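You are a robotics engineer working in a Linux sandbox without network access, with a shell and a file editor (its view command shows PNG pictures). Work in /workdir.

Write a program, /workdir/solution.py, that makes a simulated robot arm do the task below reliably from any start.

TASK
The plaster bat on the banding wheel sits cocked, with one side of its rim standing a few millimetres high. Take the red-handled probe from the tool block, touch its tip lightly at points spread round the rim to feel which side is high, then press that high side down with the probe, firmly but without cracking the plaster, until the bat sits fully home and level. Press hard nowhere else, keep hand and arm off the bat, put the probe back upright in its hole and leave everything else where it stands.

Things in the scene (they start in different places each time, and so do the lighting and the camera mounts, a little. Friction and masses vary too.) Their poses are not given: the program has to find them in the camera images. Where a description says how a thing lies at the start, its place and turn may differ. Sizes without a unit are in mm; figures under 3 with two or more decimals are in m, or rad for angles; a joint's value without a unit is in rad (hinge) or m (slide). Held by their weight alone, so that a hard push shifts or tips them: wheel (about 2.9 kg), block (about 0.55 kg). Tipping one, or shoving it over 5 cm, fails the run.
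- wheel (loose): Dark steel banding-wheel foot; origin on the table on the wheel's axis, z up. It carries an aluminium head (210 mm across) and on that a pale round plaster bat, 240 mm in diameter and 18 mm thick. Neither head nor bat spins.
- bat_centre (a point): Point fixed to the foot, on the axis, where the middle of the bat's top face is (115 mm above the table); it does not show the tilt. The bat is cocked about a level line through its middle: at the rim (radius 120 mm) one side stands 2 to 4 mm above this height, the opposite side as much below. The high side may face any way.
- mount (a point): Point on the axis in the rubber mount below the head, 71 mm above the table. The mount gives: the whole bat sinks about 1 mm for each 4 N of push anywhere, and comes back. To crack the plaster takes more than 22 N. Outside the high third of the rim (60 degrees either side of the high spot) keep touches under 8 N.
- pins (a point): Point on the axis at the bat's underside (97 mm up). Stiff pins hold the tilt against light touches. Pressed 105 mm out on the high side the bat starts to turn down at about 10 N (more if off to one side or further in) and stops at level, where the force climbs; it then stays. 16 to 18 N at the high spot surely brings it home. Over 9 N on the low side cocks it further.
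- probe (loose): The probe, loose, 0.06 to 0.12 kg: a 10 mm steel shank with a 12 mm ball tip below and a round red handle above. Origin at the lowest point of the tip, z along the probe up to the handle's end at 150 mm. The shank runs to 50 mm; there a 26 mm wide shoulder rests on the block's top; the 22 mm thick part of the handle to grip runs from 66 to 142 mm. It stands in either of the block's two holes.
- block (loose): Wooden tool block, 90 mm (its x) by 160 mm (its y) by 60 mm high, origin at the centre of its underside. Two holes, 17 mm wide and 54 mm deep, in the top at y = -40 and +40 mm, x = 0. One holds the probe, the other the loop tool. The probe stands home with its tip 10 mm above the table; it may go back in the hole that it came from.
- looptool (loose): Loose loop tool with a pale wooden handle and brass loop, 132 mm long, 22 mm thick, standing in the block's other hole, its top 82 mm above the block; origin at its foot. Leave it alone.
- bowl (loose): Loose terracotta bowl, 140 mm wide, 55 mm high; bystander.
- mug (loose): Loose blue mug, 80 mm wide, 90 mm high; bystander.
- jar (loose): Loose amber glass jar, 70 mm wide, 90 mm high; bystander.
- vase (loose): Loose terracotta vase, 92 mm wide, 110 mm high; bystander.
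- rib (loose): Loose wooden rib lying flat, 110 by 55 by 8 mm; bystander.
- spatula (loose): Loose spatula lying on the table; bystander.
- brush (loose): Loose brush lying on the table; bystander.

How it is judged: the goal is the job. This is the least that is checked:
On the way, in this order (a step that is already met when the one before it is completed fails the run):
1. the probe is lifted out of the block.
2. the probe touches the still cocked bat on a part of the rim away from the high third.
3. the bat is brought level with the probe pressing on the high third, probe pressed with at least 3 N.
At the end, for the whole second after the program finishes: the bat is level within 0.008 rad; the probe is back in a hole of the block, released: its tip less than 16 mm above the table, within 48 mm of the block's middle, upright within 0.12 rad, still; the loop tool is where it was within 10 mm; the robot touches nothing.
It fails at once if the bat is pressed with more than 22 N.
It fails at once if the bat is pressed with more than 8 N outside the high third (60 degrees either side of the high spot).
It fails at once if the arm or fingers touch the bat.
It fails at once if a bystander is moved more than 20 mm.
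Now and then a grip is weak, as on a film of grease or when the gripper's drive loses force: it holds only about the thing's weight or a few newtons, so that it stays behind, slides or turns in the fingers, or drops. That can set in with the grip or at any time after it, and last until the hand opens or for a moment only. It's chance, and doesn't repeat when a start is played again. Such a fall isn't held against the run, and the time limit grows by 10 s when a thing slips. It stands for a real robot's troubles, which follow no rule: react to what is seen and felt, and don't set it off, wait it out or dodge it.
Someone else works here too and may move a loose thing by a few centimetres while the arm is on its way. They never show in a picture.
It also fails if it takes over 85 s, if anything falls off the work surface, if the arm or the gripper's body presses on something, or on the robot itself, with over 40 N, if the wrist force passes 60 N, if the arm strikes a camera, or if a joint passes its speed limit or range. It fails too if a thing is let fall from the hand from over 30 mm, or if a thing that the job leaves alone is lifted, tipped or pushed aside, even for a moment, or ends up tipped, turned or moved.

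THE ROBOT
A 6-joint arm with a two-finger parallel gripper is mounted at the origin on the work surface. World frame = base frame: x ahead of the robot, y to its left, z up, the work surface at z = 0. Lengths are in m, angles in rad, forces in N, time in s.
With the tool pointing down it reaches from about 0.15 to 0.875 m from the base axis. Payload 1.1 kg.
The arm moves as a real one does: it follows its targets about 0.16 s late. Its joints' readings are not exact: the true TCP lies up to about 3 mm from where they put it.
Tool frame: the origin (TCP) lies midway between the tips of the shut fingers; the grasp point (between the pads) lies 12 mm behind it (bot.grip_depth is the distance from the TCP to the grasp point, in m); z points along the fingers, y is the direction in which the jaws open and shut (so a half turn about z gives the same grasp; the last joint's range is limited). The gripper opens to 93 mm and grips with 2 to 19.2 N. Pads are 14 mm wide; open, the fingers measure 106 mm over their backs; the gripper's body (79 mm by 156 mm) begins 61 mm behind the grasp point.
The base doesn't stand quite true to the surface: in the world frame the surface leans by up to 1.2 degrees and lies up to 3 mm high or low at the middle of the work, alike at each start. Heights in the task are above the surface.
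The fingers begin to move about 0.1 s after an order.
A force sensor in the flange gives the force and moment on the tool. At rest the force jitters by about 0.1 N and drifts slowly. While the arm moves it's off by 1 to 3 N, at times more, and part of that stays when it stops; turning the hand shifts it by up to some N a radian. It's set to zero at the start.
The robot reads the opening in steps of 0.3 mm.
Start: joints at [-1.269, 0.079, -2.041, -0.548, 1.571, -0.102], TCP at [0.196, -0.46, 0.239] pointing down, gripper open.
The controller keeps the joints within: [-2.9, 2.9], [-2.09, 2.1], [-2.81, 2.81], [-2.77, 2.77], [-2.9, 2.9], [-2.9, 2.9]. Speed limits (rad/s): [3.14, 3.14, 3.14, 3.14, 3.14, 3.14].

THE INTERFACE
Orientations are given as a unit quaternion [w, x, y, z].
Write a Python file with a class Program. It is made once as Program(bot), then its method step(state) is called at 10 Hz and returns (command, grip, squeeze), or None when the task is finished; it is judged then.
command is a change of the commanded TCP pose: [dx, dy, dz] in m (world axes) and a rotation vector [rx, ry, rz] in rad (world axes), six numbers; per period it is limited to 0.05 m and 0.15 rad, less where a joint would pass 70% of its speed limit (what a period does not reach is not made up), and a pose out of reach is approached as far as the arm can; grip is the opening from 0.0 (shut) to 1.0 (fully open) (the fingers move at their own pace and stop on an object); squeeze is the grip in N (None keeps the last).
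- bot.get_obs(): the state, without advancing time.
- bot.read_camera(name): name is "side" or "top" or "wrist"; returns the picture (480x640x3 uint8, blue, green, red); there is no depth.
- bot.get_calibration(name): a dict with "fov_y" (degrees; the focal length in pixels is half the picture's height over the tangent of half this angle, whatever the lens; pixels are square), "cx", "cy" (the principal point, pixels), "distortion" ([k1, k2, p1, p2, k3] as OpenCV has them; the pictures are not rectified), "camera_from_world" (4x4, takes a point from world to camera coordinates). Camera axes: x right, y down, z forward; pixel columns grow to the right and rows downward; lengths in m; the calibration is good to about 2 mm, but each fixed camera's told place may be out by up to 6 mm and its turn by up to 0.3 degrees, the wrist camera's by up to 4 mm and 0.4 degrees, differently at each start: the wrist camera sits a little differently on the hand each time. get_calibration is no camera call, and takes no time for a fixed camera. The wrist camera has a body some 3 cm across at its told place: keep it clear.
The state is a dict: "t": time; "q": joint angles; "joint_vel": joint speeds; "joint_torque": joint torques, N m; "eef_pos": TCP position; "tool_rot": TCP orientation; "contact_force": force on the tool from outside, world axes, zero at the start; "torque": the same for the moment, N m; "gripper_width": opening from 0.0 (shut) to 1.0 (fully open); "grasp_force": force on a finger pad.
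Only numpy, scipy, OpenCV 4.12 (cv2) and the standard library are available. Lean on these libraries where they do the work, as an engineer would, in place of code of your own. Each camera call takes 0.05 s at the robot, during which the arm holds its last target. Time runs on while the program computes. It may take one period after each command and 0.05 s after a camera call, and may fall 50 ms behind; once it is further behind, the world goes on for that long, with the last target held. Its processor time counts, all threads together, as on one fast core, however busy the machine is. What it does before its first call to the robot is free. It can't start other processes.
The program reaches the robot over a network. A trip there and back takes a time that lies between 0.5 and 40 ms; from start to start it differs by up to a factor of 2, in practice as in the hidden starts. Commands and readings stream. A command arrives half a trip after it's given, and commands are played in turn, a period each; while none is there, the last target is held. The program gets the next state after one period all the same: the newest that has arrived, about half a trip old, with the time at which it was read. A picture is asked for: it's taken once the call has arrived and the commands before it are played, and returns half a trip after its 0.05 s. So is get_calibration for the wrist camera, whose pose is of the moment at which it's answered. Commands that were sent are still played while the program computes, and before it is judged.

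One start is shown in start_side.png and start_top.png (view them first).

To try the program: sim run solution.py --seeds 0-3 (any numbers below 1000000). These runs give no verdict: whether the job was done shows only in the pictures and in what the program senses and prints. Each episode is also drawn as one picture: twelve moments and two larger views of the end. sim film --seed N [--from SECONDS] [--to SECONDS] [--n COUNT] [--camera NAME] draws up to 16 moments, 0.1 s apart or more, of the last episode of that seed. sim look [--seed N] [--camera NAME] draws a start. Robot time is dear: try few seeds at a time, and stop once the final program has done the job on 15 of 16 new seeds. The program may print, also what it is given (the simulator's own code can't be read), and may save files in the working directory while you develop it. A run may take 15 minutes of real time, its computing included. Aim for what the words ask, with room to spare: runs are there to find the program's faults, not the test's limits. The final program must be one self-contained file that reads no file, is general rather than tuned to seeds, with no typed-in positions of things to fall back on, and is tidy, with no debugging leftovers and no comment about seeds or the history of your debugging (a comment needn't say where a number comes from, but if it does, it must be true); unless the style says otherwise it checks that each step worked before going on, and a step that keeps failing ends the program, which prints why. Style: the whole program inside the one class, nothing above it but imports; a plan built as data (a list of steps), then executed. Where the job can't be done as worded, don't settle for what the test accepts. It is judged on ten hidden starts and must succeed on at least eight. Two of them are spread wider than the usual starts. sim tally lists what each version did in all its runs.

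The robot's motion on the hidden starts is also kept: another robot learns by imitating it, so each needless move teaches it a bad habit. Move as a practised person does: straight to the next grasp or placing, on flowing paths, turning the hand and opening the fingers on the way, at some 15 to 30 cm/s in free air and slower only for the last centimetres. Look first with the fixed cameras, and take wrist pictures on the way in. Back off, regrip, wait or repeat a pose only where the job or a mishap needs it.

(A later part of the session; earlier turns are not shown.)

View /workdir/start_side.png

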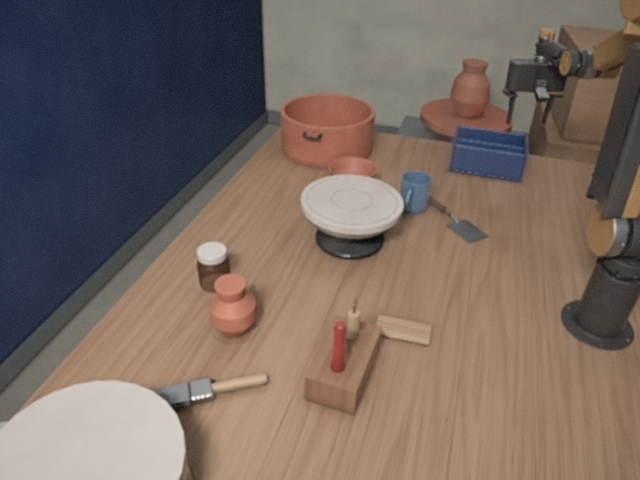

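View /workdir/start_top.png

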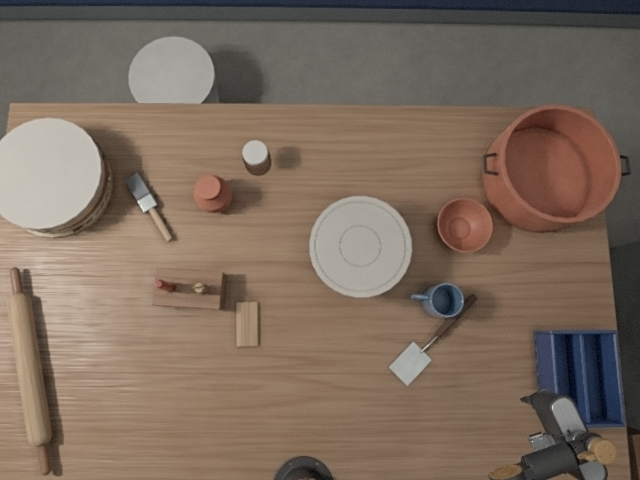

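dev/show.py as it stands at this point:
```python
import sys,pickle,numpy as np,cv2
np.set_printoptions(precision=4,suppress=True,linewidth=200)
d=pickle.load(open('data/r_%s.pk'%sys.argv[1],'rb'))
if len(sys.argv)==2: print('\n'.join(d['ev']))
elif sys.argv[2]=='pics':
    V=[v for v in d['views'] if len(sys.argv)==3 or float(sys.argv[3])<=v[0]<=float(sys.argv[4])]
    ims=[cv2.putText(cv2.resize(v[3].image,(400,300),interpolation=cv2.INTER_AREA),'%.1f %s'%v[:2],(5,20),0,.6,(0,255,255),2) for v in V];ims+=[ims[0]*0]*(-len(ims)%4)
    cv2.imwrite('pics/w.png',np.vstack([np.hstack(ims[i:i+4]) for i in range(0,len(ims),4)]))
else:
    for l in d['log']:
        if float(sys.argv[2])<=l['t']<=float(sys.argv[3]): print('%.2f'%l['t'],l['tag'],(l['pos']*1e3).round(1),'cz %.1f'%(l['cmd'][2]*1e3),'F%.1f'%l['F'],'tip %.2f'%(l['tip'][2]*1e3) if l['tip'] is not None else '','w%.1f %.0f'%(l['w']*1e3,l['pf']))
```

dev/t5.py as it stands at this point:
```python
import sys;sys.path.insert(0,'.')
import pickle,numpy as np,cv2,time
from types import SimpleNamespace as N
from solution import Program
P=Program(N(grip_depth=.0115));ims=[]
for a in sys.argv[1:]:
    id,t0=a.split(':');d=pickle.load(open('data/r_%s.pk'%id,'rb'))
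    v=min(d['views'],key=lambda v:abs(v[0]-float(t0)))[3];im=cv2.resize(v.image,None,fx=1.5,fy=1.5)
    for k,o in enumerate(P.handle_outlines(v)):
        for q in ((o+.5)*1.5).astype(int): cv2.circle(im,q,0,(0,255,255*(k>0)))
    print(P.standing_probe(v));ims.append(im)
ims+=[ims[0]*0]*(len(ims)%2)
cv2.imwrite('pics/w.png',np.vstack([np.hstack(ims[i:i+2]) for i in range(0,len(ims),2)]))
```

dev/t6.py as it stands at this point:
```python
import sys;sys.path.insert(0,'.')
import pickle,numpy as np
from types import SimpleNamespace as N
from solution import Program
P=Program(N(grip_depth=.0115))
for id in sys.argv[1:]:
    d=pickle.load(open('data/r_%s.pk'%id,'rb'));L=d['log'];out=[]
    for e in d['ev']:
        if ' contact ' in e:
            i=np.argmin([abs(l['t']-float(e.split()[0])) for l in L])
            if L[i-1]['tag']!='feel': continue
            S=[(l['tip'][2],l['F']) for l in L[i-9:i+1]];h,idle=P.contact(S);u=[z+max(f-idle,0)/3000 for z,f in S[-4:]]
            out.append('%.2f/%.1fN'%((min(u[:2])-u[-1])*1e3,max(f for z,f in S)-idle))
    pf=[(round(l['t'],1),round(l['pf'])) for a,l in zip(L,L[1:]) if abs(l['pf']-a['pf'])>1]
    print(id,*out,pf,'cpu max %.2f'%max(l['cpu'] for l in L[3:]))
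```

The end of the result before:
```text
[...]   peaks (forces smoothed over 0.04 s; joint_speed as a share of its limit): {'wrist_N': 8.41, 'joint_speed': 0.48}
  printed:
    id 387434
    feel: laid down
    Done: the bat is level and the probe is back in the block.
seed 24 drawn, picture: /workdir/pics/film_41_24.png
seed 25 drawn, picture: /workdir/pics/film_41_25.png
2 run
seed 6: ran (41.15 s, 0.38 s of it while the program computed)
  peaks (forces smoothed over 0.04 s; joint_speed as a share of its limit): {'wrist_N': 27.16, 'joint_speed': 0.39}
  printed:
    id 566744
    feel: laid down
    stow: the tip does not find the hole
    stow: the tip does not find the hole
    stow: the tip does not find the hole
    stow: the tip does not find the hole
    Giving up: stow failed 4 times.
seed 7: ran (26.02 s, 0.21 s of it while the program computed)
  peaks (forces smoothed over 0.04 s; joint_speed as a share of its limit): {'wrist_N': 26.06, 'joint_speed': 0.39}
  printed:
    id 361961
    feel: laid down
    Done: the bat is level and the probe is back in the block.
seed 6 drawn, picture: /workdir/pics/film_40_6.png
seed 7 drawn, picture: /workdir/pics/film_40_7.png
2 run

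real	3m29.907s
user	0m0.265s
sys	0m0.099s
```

```bash
cd /workdir; for i in 209072 152112 566744 361961 805489 387434; do grep -v -E "shoulder_mark|camera_off|fit_fallen|probe None" data/e_$i.txt | cut -c1-80; echo; done;  python3 dev/show.py 566744 pics 9 28;
```

View /workdir/pics/w.png

```text
0.00 == survey
0.08 find_bat [ 0.4275 -0.0744] 
0.08 standing_probe [0.3322 0.2573 0.01  ] 
0.08 == pick
3.30 standing_probe [0.3353 0.2586 0.01  ] 
4.19 standing_probe [0.3351 0.2581 0.01  ] 
5.09 standing_probe [0.3355 0.257  0.01  ] 
6.68 probe_shifted False [0.0002 0.0915 0.    ]
6.68 == feel
8.07 probe_shifted False [0.0002 0.0915 0.    ]
8.07 find_bat [ 0.4225 -0.0795] 
10.27 contact [ 0.1118 -0.2126] 
11.17 probe_shifted False [0.0002 0.0915 0.    ]
11.17 find_bat [ 0.4245 -0.0805] 
12.87 contact [ 0.1138 -0.1539] 
13.77 probe_shifted False [0.0002 0.0915 0.    ]
13.77 find_bat [ 0.4253 -0.0753] 
15.17 contact [ 0.1175 -0.337 ] 
16.07 probe_shifted False [0.0002 0.0915 0.    ]
16.07 find_bat [ 0.4219 -0.0788] 
17.26 contact [ 0.1155 -0.1921] 
17.26 == press
18.16 probe_shifted False [0.0002 0.0915 0.    ]
18.16 find_bat [ 0.424 -0.074] 
19.25 contact [ 0.1175 -0.1803] 
23.55 find_bat [ 0.4242 -0.0763] 
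24.74 SETBACK the pressed spot is not at the middle's height
24.74 == feel
25.14 probe_shifted True [ 0.0002  0.0772 -0.005 ]
25.14 find_bat [ 0.4238 -0.0757] 
27.64 contact [ 0.1129 -0.2875] 
28.54 probe_shifted False [ 0.0002  0.0772 -0.005 ]
28.54 find_bat [ 0.4216 -0.0767] 
30.34 contact [ 0.1133 -0.3052] 
31.24 probe_shifted False [ 0.0002  0.0772 -0.005 ]
31.24 find_bat [ 0.423  -0.0795] 
32.93 contact [ 0.114  -0.1641] 
33.83 probe_shifted False [ 0.0002  0.0772 -0.005 ]
33.83 find_bat [ 0.4252 -0.0788] 
35.02 contact [ 0.1136 -0.8942] 
35.02 == press
35.02 == stow
36.83 probe_shifted False [ 0.0002  0.0772 -0.005 ]
36.83 find_hole [0.336  0.2585] 
37.42 probe_shifted False [ 0.0002  0.0772 -0.005 ]
37.42 find_hole [0.335  0.2585] 
38.12 == insert
40.62 == withdraw
41.42 standing_probe [0.3348 0.2581 0.01  ] 

0.00 == survey
0.08 find_bat [ 0.6738 -0.1591] 
0.08 standing_probe [0.5188 0.1739 0.01  ] 
0.08 == pick
3.28 standing_probe [0.5212 0.1788 0.01  ] 
4.17 standing_probe [0.5211 0.1789 0.01  ] 
5.06 standing_probe [0.5209 0.1776 0.01  ] 
6.63 probe_shifted False [0.0001 0.0915 0.    ]
6.63 == feel
8.12 probe_shifted False [0.0001 0.0915 0.    ]
8.12 find_bat [ 0.6751 -0.1545] 
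9.91 contact [ 0.1141 -0.6625] 
10.81 probe_shifted False [0.0001 0.0915 0.    ]
10.81 find_bat [ 0.6778 -0.1536] 
12.09 contact [ 0.1172 -0.8987] 
12.99 probe_shifted False [0.0001 0.0915 0.    ]
12.99 find_bat [ 0.6757 -0.1516] 
14.68 contact [ 0.1149 -0.7828] 
15.58 probe_shifted False [0.0001 0.0915 0.    ]
15.58 find_bat [ 0.6748 -0.1539] 
16.87 contact [ 0.1119 -0.9469] 
16.87 == press
18.07 probe_shifted False [0.0001 0.0915 0.    ]
18.07 find_bat [ 0.6789 -0.1536] 
19.16 contact [ 0.1172 -0.761 ] 
23.66 find_bat [ 0.6781 -0.1547] 
24.94 SETBACK the pressed spot is not at the middle's height
24.94 == feel
25.44 probe_shifted True [0.0001 0.0761 0.005 ]
25.44 find_bat [ 0.6784 -0.154 ] 
27.83 contact [ 0.1138 -0.8145] 
28.73 probe_shifted False [0.0001 0.0761 0.005 ]
28.73 find_bat [ 0.6761 -0.1518] 
30.52 contact [ 0.114  -0.8089] 
31.42 probe_shifted False [0.0001 0.0761 0.005 ]
31.42 find_bat [ 0.6752 -0.1535] 
33.01 contact [ 0.1148 -0.8106] 
33.91 probe_shifted False [0.0001 0.0761 0.005 ]
33.91 find_bat [ 0.6764 -0.1546] 
35.19 contact [ 0.1142 -0.7019] 
35.19 == press
35.19 == stow
36.59 probe_shifted False [0.0001 0.0761 0.005 ]
36.59 find_hole [0.5219 0.1791] 
37.18 probe_shifted False [0.0001 0.0761 0.005 ]
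37.18 find_hole [0.5204 0.1791] 
37.87 == insert
40.37 == withdraw
41.17 standing_probe [0.5199 0.1789 0.01  ] 

0.00 == survey
0.08 find_bat [ 0.6425 -0.1936] 
0.08 standing_probe [0.6677 0.2623 0.01  ] 
0.08 == pick
3.87 standing_probe [0.6635 0.2705 0.01  ] 
4.35 standing_probe [0.6635 0.2706 0.01  ] 
5.23 standing_probe [0.6633 0.2692 0.01  ] 
6.80 probe_shifted False [0.0005 0.0918 0.    ]
6.80 == feel
9.98 SETBACK laid down
9.98 == find_fallen
10.98 fallen_probe [ 0.6856  0.0328  0.0128  6.0106 -0.006 ] 
11.68 fallen_probe [0.6854 0.0328 0.013  6.0119 0.0003] 
11.68 find_bat [ 0.6423 -0.1937] 
11.68 == raise_fallen
11.68 fallen_grasp [0.7124 0.0253 0.005  2.5978 0.    ] 
16.11 fallen_grasp [0.713  0.0295 0.0051 2.6046 0.    ] 
17.09 fallen_grasp [0.7128 0.0294 0.0047 2.6045 0.    ] 
22.07 probe_shifted True [0.     0.1126 0.655 ]
22.07 == stow
26.26 probe_shifted True [0.     0.1163 0.745 ]
26.26 find_hole [0.6623 0.2712] 
26.80 probe_shifted False [0.     0.1163 0.745 ]
26.80 find_hole [0.6618 0.2727] 
27.48 == insert
29.68 SETBACK the tip does not find the hole
29.68 SETBACK the tip does not find the hole
29.68 == stow
29.78 probe_shifted True [0.     0.1297 0.55  ]
29.78 find_hole [0.6628 0.2702] 
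30.37 probe_shifted False [0.     0.1297 0.55  ]
30.37 find_hole [0.6623 0.2712] 
31.05 == insert
33.45 SETBACK the tip does not find the hole
33.45 SETBACK the tip does not find the hole
33.45 == stow
33.55 probe_shifted False [0.     0.1297 0.55  ]
33.55 find_hole [0.6628 0.2712] 
34.23 == insert
36.63 SETBACK the tip does not find the hole
36.63 SETBACK the tip does not find the hole
36.63 == stow
36.73 probe_shifted False [0.     0.1297 0.55  ]
36.73 find_hole [0.6628 0.2712] 
37.42 == insert
39.82 SETBACK the tip does not find the hole
39.82 SETBACK the tip does not find the hole

0.00 == survey
0.08 find_bat [ 0.6419 -0.035 ] 
0.08 standing_probe [0.3919 0.2383 0.01  ] 
0.08 == pick
3.40 standing_probe [0.3889 0.241  0.01  ] 
3.89 standing_probe [0.389  0.2409 0.01  ] 
4.79 standing_probe [0.3893 0.2394 0.01  ] 
6.38 probe_shifted False [0.0005 0.0915 0.    ]
6.38 == feel
9.28 SETBACK laid down
9.28 == find_fallen
10.28 fallen_probe [ 0.347   0.1549  0.0169  2.7798 -0.075 ] 
10.93 fallen_probe [ 0.3469  0.1549  0.0168  2.7794 -0.0733] 
10.93 find_bat [ 0.6419 -0.035 ] 
10.93 == raise_fallen
10.93 fallen_grasp [ 0.3207  0.1648  0.0067 -0.3622  0.    ] 
12.63 fallen_grasp [ 0.3201  0.1617  0.0113 -0.3677  0.    ] 
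13.63 fallen_grasp [ 0.3197  0.1615  0.0053 -0.3675  0.    ] 
19.23 probe_shifted True [0.     0.1286 0.26  ]
19.23 == stow
20.43 probe_shifted False [0.     0.1286 0.26  ]
20.43 find_hole [0.3883 0.2429] 
21.02 probe_shifted False [0.     0.1286 0.26  ]
21.02 find_hole [0.3888 0.2429] 
21.71 == insert
23.81 == withdraw
24.61 standing_probe [0.389  0.2444 0.01  ] 

0.00 == survey
0.09 find_bat [0.487  0.0085] 
0.09 standing_probe [0.6359 0.3017 0.01  ] 
0.09 == pick
3.91 standing_probe [0.633  0.3142 0.01  ] 
4.59 standing_probe [0.6361 0.3016 0.01  ] 
5.75 standing_probe [0.6321 0.3116 0.01  ] 
7.51 probe_shifted False [-0.001   0.0909  0.    ]
7.51 == feel
10.69 SETBACK laid down
10.69 == find_fallen
11.81 fallen_probe [ 0.4406 -0.0792  0.1414  4.2375 -0.0006] 
12.44 fallen_probe [ 0.4407 -0.0793  0.1408  4.245  -0.014 ] 
12.44 find_bat None 
12.44 == raise_fallen
12.44 fallen_grasp [ 0.4281 -0.1043  0.1364  1.1034  0.    ] 
15.38 fallen_grasp [ 0.4327 -0.1129  0.122   1.0909  0.    ] 
16.27 fallen_grasp [ 0.4328 -0.113   0.122   1.0955  0.    ] 
21.05 probe_shifted True [0.     0.1274 0.555 ]
21.05 == stow
23.73 probe_shifted False [0.     0.1274 0.555 ]
23.73 find_hole [0.6321 0.3151] 
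24.31 probe_shifted False [0.     0.1274 0.555 ]
24.31 find_hole [0.6321 0.3136] 
24.99 == insert
26.99 == withdraw
27.79 standing_probe [0.6318 0.3161 0.01  ] 

0.00 == survey
0.09 find_bat [ 0.6311 -0.0931] 
0.09 standing_probe [0.56   0.2057 0.01  ] 
0.09 == pick
3.45 standing_probe [0.5607 0.2099 0.01  ] 
3.92 standing_probe [0.5607 0.21   0.01  ] 
4.81 standing_probe [0.56   0.2089 0.01  ] 
6.27 probe_shifted False [0.0001 0.0916 0.    ]
6.27 == feel
9.34 SETBACK laid down
9.34 == find_fallen
9.84 standing_probe [ 0.6719 -0.1876  0.06  ] 
9.84 standing_probe [ 0.6427 -0.0922  0.115 ] 
10.50 standing_probe [ 0.6718 -0.1879  0.06  ] 
10.50 standing_probe [ 0.6426 -0.093   0.115 ] 
13.05 fallen_probe [ 0.5055 -0.1021  0.1264  6.2899  0.0549] 
13.65 fallen_probe [ 0.5056 -0.102   0.1264  6.2833  0.0436] 
13.65 find_bat [ 0.6308 -0.0932] 
13.65 == raise_fallen
13.65 fallen_grasp [ 0.5336 -0.102   0.1236 -2.9491  0.    ] 
16.18 fallen_grasp [ 0.4835 -0.1001  0.122   0.0012  0.    ] 
19.56 fallen_grasp [ 0.4835 -0.1003  0.122   0.0032  0.    ] 
24.23 probe_shifted True [0.     0.1271 0.43  ]
24.23 == stow
25.92 probe_shifted False [0.     0.1271 0.43  ]
25.92 find_hole [0.5615 0.2119] 
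26.50 probe_shifted False [0.     0.1271 0.43  ]
26.50 find_hole [0.5615 0.2099] 
27.18 == insert
29.18 == withdraw
29.98 standing_probe [0.5609 0.2128 0.01  ]
```

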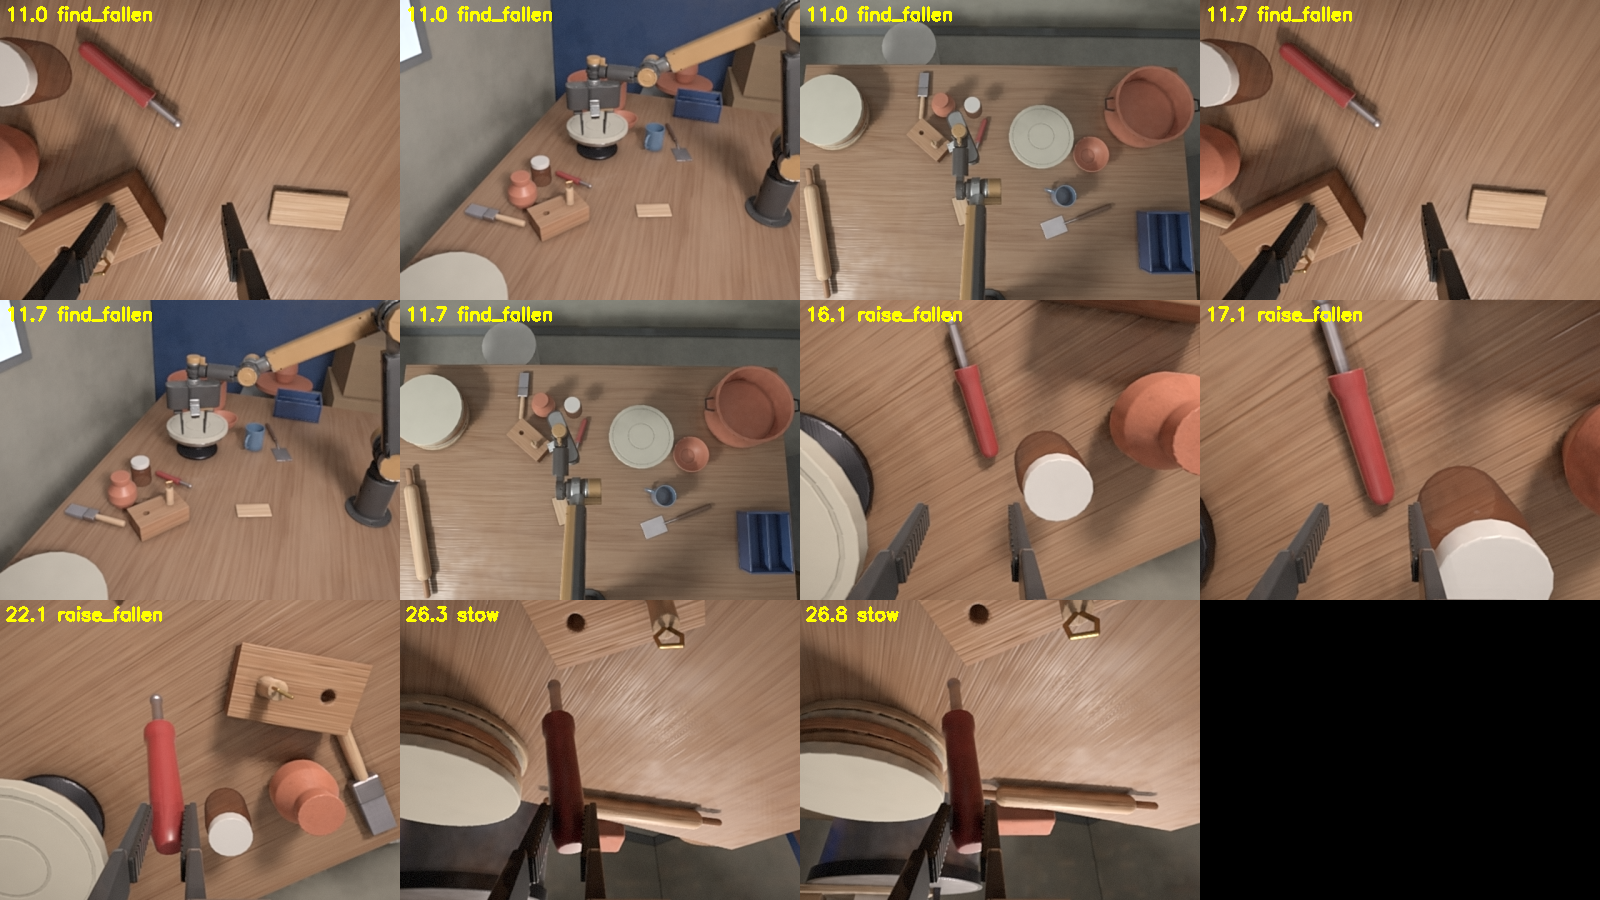

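```bash
cd /workdir; cat > dev/f3.py <<'E'

Wrapped=Program
class Program(Wrapped):
    # after the press, feel the bat again, starting opposite the pressed spot, and stop
    def stow(s):
        a=s.bearing(s.tip()[:2]-s.bat);H=[];s.touches=[];first=None
        for k in (2,3,0,1):
            spot=yield from s.hover_over(a+k*np.pi/2);h,_=yield from s.touch(spot);s.touches.append((*spot,h));H.append(h*1e3)
        print('pressed side minus middle %.2f mm, across %.2f mm, bearing %.2f'%((H[2]-H[0])/2,(H[1]-H[3])/2,a),np.round(H,2),s.bat.round(2))
        s.script=iter([]);yield
E
cat solution.py dev/wrap.py dev/f3.py > dev/try_f3.py; time sim run dev/try_f3.py --seeds 21-24 | grep -v drawn;  python3 dev/t5.py 805489:4.45 805489:3.9; grep -n -B1 -A2 "^4.[45]" data/e_805489.txt
```

View /workdir/pics/w.png

```text
seed 21: ran (25.18 s)
  peaks (forces smoothed over 0.04 s; joint_speed as a share of its limit): {'wrist_N': 2.08, 'joint_speed': 0.31}
  printed:
    id 730434
    feel: the probe slips in the fingers
    pressed side minus middle -1.39 mm, across -2.54 mm, bearing -2.87 [116.08 111.7  113.31 116.78] [ 0.42 -0.07]
seed 22: ran (34.43 s)
  peaks (forces smoothed over 0.04 s; joint_speed as a share of its limit): {'wrist_N': 17.03, 'joint_speed': 0.32}
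  printed:
    id 513239
    pressed side minus middle -0.25 mm, across 0.07 mm, bearing -2.58 [114.75 114.67 114.25 114.52] [ 0.68 -0.15]
seed 23: ran (34.16 s)
  peaks (forces smoothed over 0.04 s; joint_speed as a share of its limit): {'wrist_N': 15.95, 'joint_speed': 0.22}; upsets: ['wheel was moved 27 mm at 2.1 s']
  printed:
    id 706051
    pressed side minus middle -0.37 mm, across -0.10 mm, bearing 0.41 [115.2  114.67 114.47 114.87] [ 0.51 -0.  ]
seed 24: ran (34.45 s, 0.08 s of it while the program computed)
  peaks (forces smoothed over 0.04 s; joint_speed as a share of its limit): {'wrist_N': 16.95, 'joint_speed': 0.22}; upsets: ['wheel was moved 35 mm at 2.3 s']
  printed:
    id 512945
    pressed side minus middle -0.48 mm, across -0.17 mm, bearing 0.36 [115.42 114.4  114.47 114.75] [ 0.46 -0.01]
4 run
6-3.91 standing_probe [0.633  0.3142 0.01  ] 
7:4.59 standing_probe None 
8:4.59 standing_probe [0.6361 0.3016 0.01  ] 
9-5.75 standing_probe [0.6321 0.3116 0.01  ] 
10-6.53 shoulder_mark [267.     268.3963] 

real	1m18.247s
user	0m0.045s
sys	0m0.021s
Traceback (most recent call last):
  File "/workdir/dev/t5.py", line 11, in <module>
    print(P.standing_probe(v));ims.append(im)
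          ~~~~~~~~~~~~~~~~^^^
TypeError: Program.standing_probe() missing 1 required positional argument: 'height'
```

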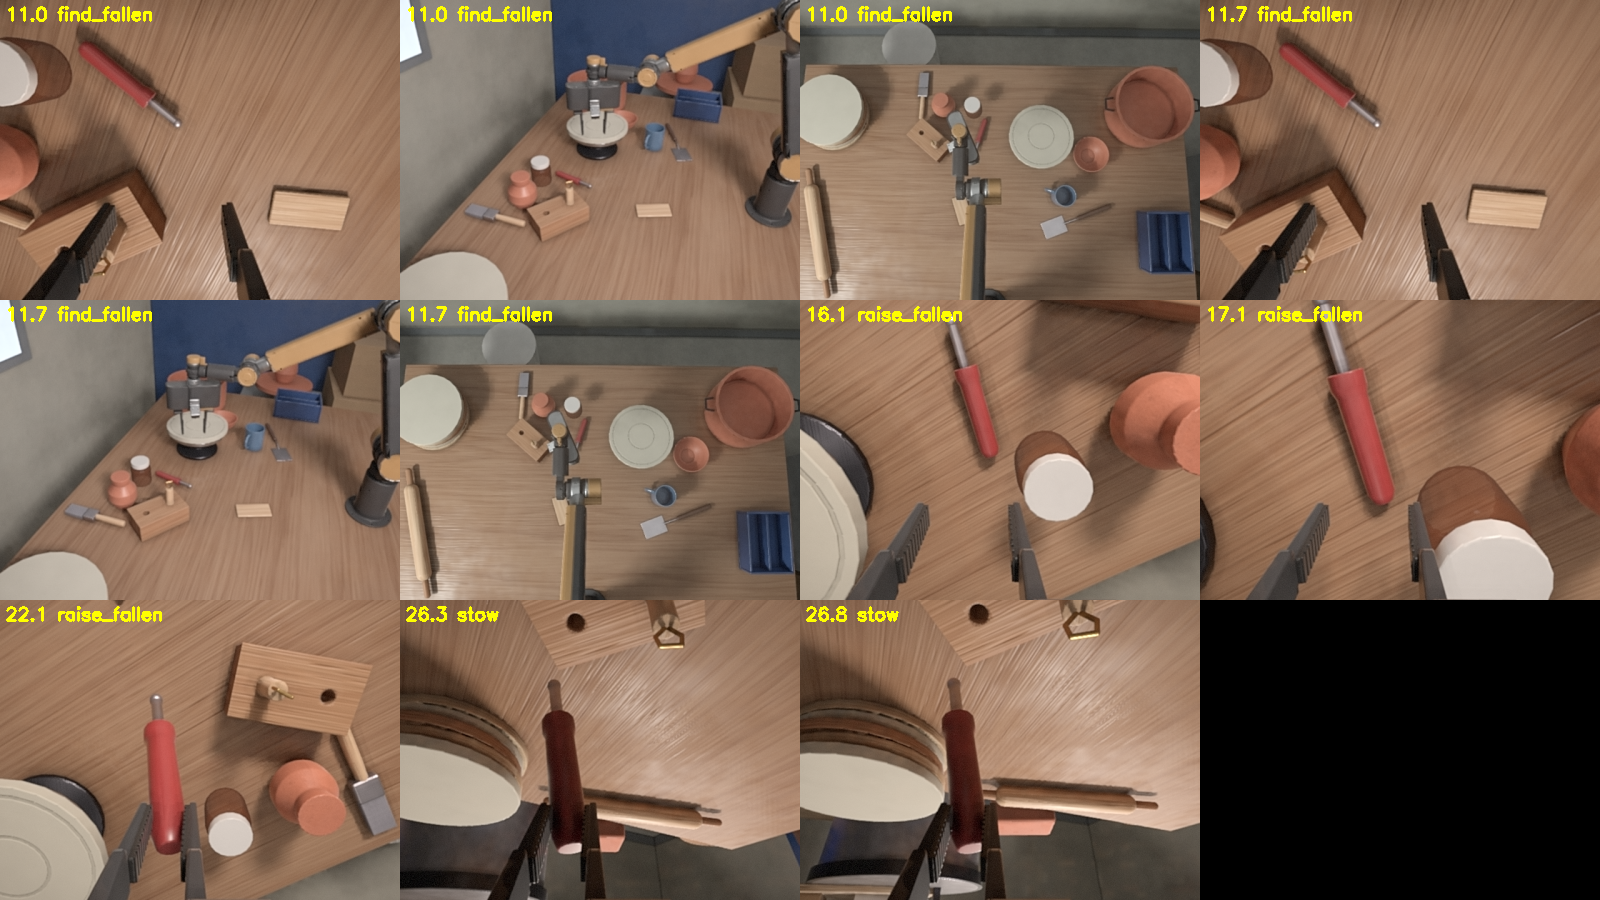

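```bash
cd /workdir; cat data/e_730434.txt | head -30; python3 dev/t6.py 730434; sed -i 's/P.standing_probe(v)/P.standing_probe(v,.01)/' dev/t5.py; python3 dev/t5.py 805489:4.45 805489:3.9 2>&1; python3 dev/show.py 730434 7 14 | awk 'NR%2'
```

View /workdir/pics/w.png

```text
0.00 == survey
0.08 camera_offset [-0.0017  0.0013  0.0023] 
0.08 find_bat [ 0.4275 -0.0744] 
0.08 standing_probe [0.3322 0.2573 0.01  ] 
0.08 == pick
3.40 standing_probe [0.3351 0.2581 0.01  ] 
3.89 standing_probe [0.3351 0.2582 0.01  ] 
4.79 standing_probe [0.3355 0.2571 0.01  ] 
5.39 shoulder_mark [275.     270.8677] 
6.38 shoulder_mark [277.     271.8507] 
6.38 probe_shifted False [0.0003 0.0915 0.    ]
6.38 == feel
7.78 shoulder_mark [276.     271.8891] 
7.78 probe_shifted False [0.0003 0.0915 0.    ]
7.78 find_bat [ 0.4225 -0.0794] 
9.97 contact [ 0.1115 -0.1769] 
10.87 shoulder_mark [275.    272.378] 
10.87 probe_shifted False [0.0003 0.0908 0.    ]
10.87 find_bat [ 0.4245 -0.0805] 
12.97 contact [ 0.1139 -0.2005] 
12.97 SETBACK the probe slips in the fingers
12.97 == stow
14.17 shoulder_mark [274.     271.5649] 
14.17 probe_shifted False [0.0003 0.0902 0.    ]
14.17 find_bat [ 0.4224 -0.0784] 
15.97 contact [ 0.1161 -0.6077] 
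16.87 shoulder_mark [275.     272.0348] 
16.87 probe_shifted False [0.0003 0.0902 0.    ]
16.87 find_bat [ 0.4233 -0.0804] 
19.16 contact [ 0.1117 -0.1672] 
730434 0.00/2.2N 0.00/2.2N [(5.3, 19)] cpu max 0.04
None
[0.63301223 0.31419747 0.01      ]
7.08 feel [351.8 201.1 239.6] cz 238.5 F-2.0 tip 159.64 w21.4 19
7.28 feel [366.  150.  239.8] cz 238.5 F-2.3 tip 159.83 w21.4 19
7.47 feel [380.2  98.  240. ] cz 224.5 F-0.7 tip 160.04 w21.4 19
7.67 feel [392.6  52.7 235.4] cz 210.5 F0.9 tip 155.39 w21.4 19
7.97 feel [398.4  27.6 213.3] cz 200.8 F-1.1 tip 133.29 w21.4 19
8.17 feel [397.3  25.3 207.8] cz 197.8 F-0.3 tip 127.87 w21.4 19
8.37 feel [394.   22.2 199.9] cz 196.6 F-0.8 tip 119.91 w21.4 19
8.57 feel [393.9  21.8 198.3] cz 195.4 F-0.4 tip 118.33 w21.4 19
8.77 feel [393.9  21.8 197. ] cz 194.2 F-0.6 tip 117.04 w21.4 19
8.97 feel [393.8  21.7 195.7] cz 193.0 F-0.5 tip 115.77 w21.4 19
9.17 feel [393.8  21.7 194.5] cz 191.8 F-0.5 tip 114.55 w21.4 19
9.37 feel [393.8  21.7 193.3] cz 190.6 F-0.4 tip 113.38 w21.4 19
9.57 feel [393.8  21.7 192.1] cz 189.4 F-0.4 tip 112.16 w21.4 19
9.77 feel [394.1  21.7 191.2] cz 192.3 F1.3 tip 111.28 w21.4 19
9.97 feel [393.9  21.7 190.6] cz 205.5 F1.1 tip 111.34 w21.4 19
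10.17 feel [392.6  20.9 200.2] cz 205.4 F-0.6 tip 120.96 w21.4 19
10.37 feel [386.1   6.6 206.7] cz 205.1 F-0.2 tip 127.45 w21.4 19
10.57 feel [365.8 -29.8 206.7] cz 204.9 F-1.6 tip 127.41 w21.4 19
10.77 feel [341.3 -73.6 206.7] cz 204.8 F0.3 tip 127.46 w21.4 19
11.07 feel [ 322.3 -106.   206.3] cz 200.1 F-0.4 tip 127.09 w21.4 19
11.27 feel [ 321.1 -107.3  203.4] cz 198.9 F-0.4 tip 124.17 w21.4 19
11.47 feel [ 321.  -107.4  200.7] cz 197.7 F-0.7 tip 121.44 w21.4 19
11.67 feel [ 321.  -107.5  199.4] cz 196.5 F-0.7 tip 120.10 w21.4 19
11.87 feel [ 320.9 -107.6  198.1] cz 195.3 F-0.1 tip 118.82 w21.4 19
12.07 feel [ 320.9 -107.6  196.9] cz 194.1 F0.0 tip 117.61 w21.4 19
12.27 feel [ 320.9 -107.6  195.7] cz 192.9 F-0.3 tip 116.40 w21.4 19
12.47 feel [ 320.9 -107.6  194.5] cz 191.7 F-0.4 tip 115.20 w21.4 19
12.67 feel [ 321.  -107.7  193.3] cz 190.5 F0.2 tip 114.07 w21.4 19
12.87 feel [ 321.3 -107.9  192.5] cz 202.2 F1.9 tip 113.28 w21.4 19
13.07 stow [ 319.6 -107.   194.5] cz 202.4 F-1.1 tip 115.83 w21.4 19
13.27 stow [ 326.4 -106.5  203.4] cz 202.8 F-0.1 tip 124.70 w21.4 19
13.47 stow [354.4 -98.8 204.4] cz 203.3 F-0.6 tip 125.69 w21.4 19
13.67 stow [402.  -85.6 204.8] cz 203.8 F-0.4 tip 126.09 w21.4 19
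13.87 stow [453.9 -71.  205.1] cz 204.1 F-0.8 tip 126.44 w21.4 19
```

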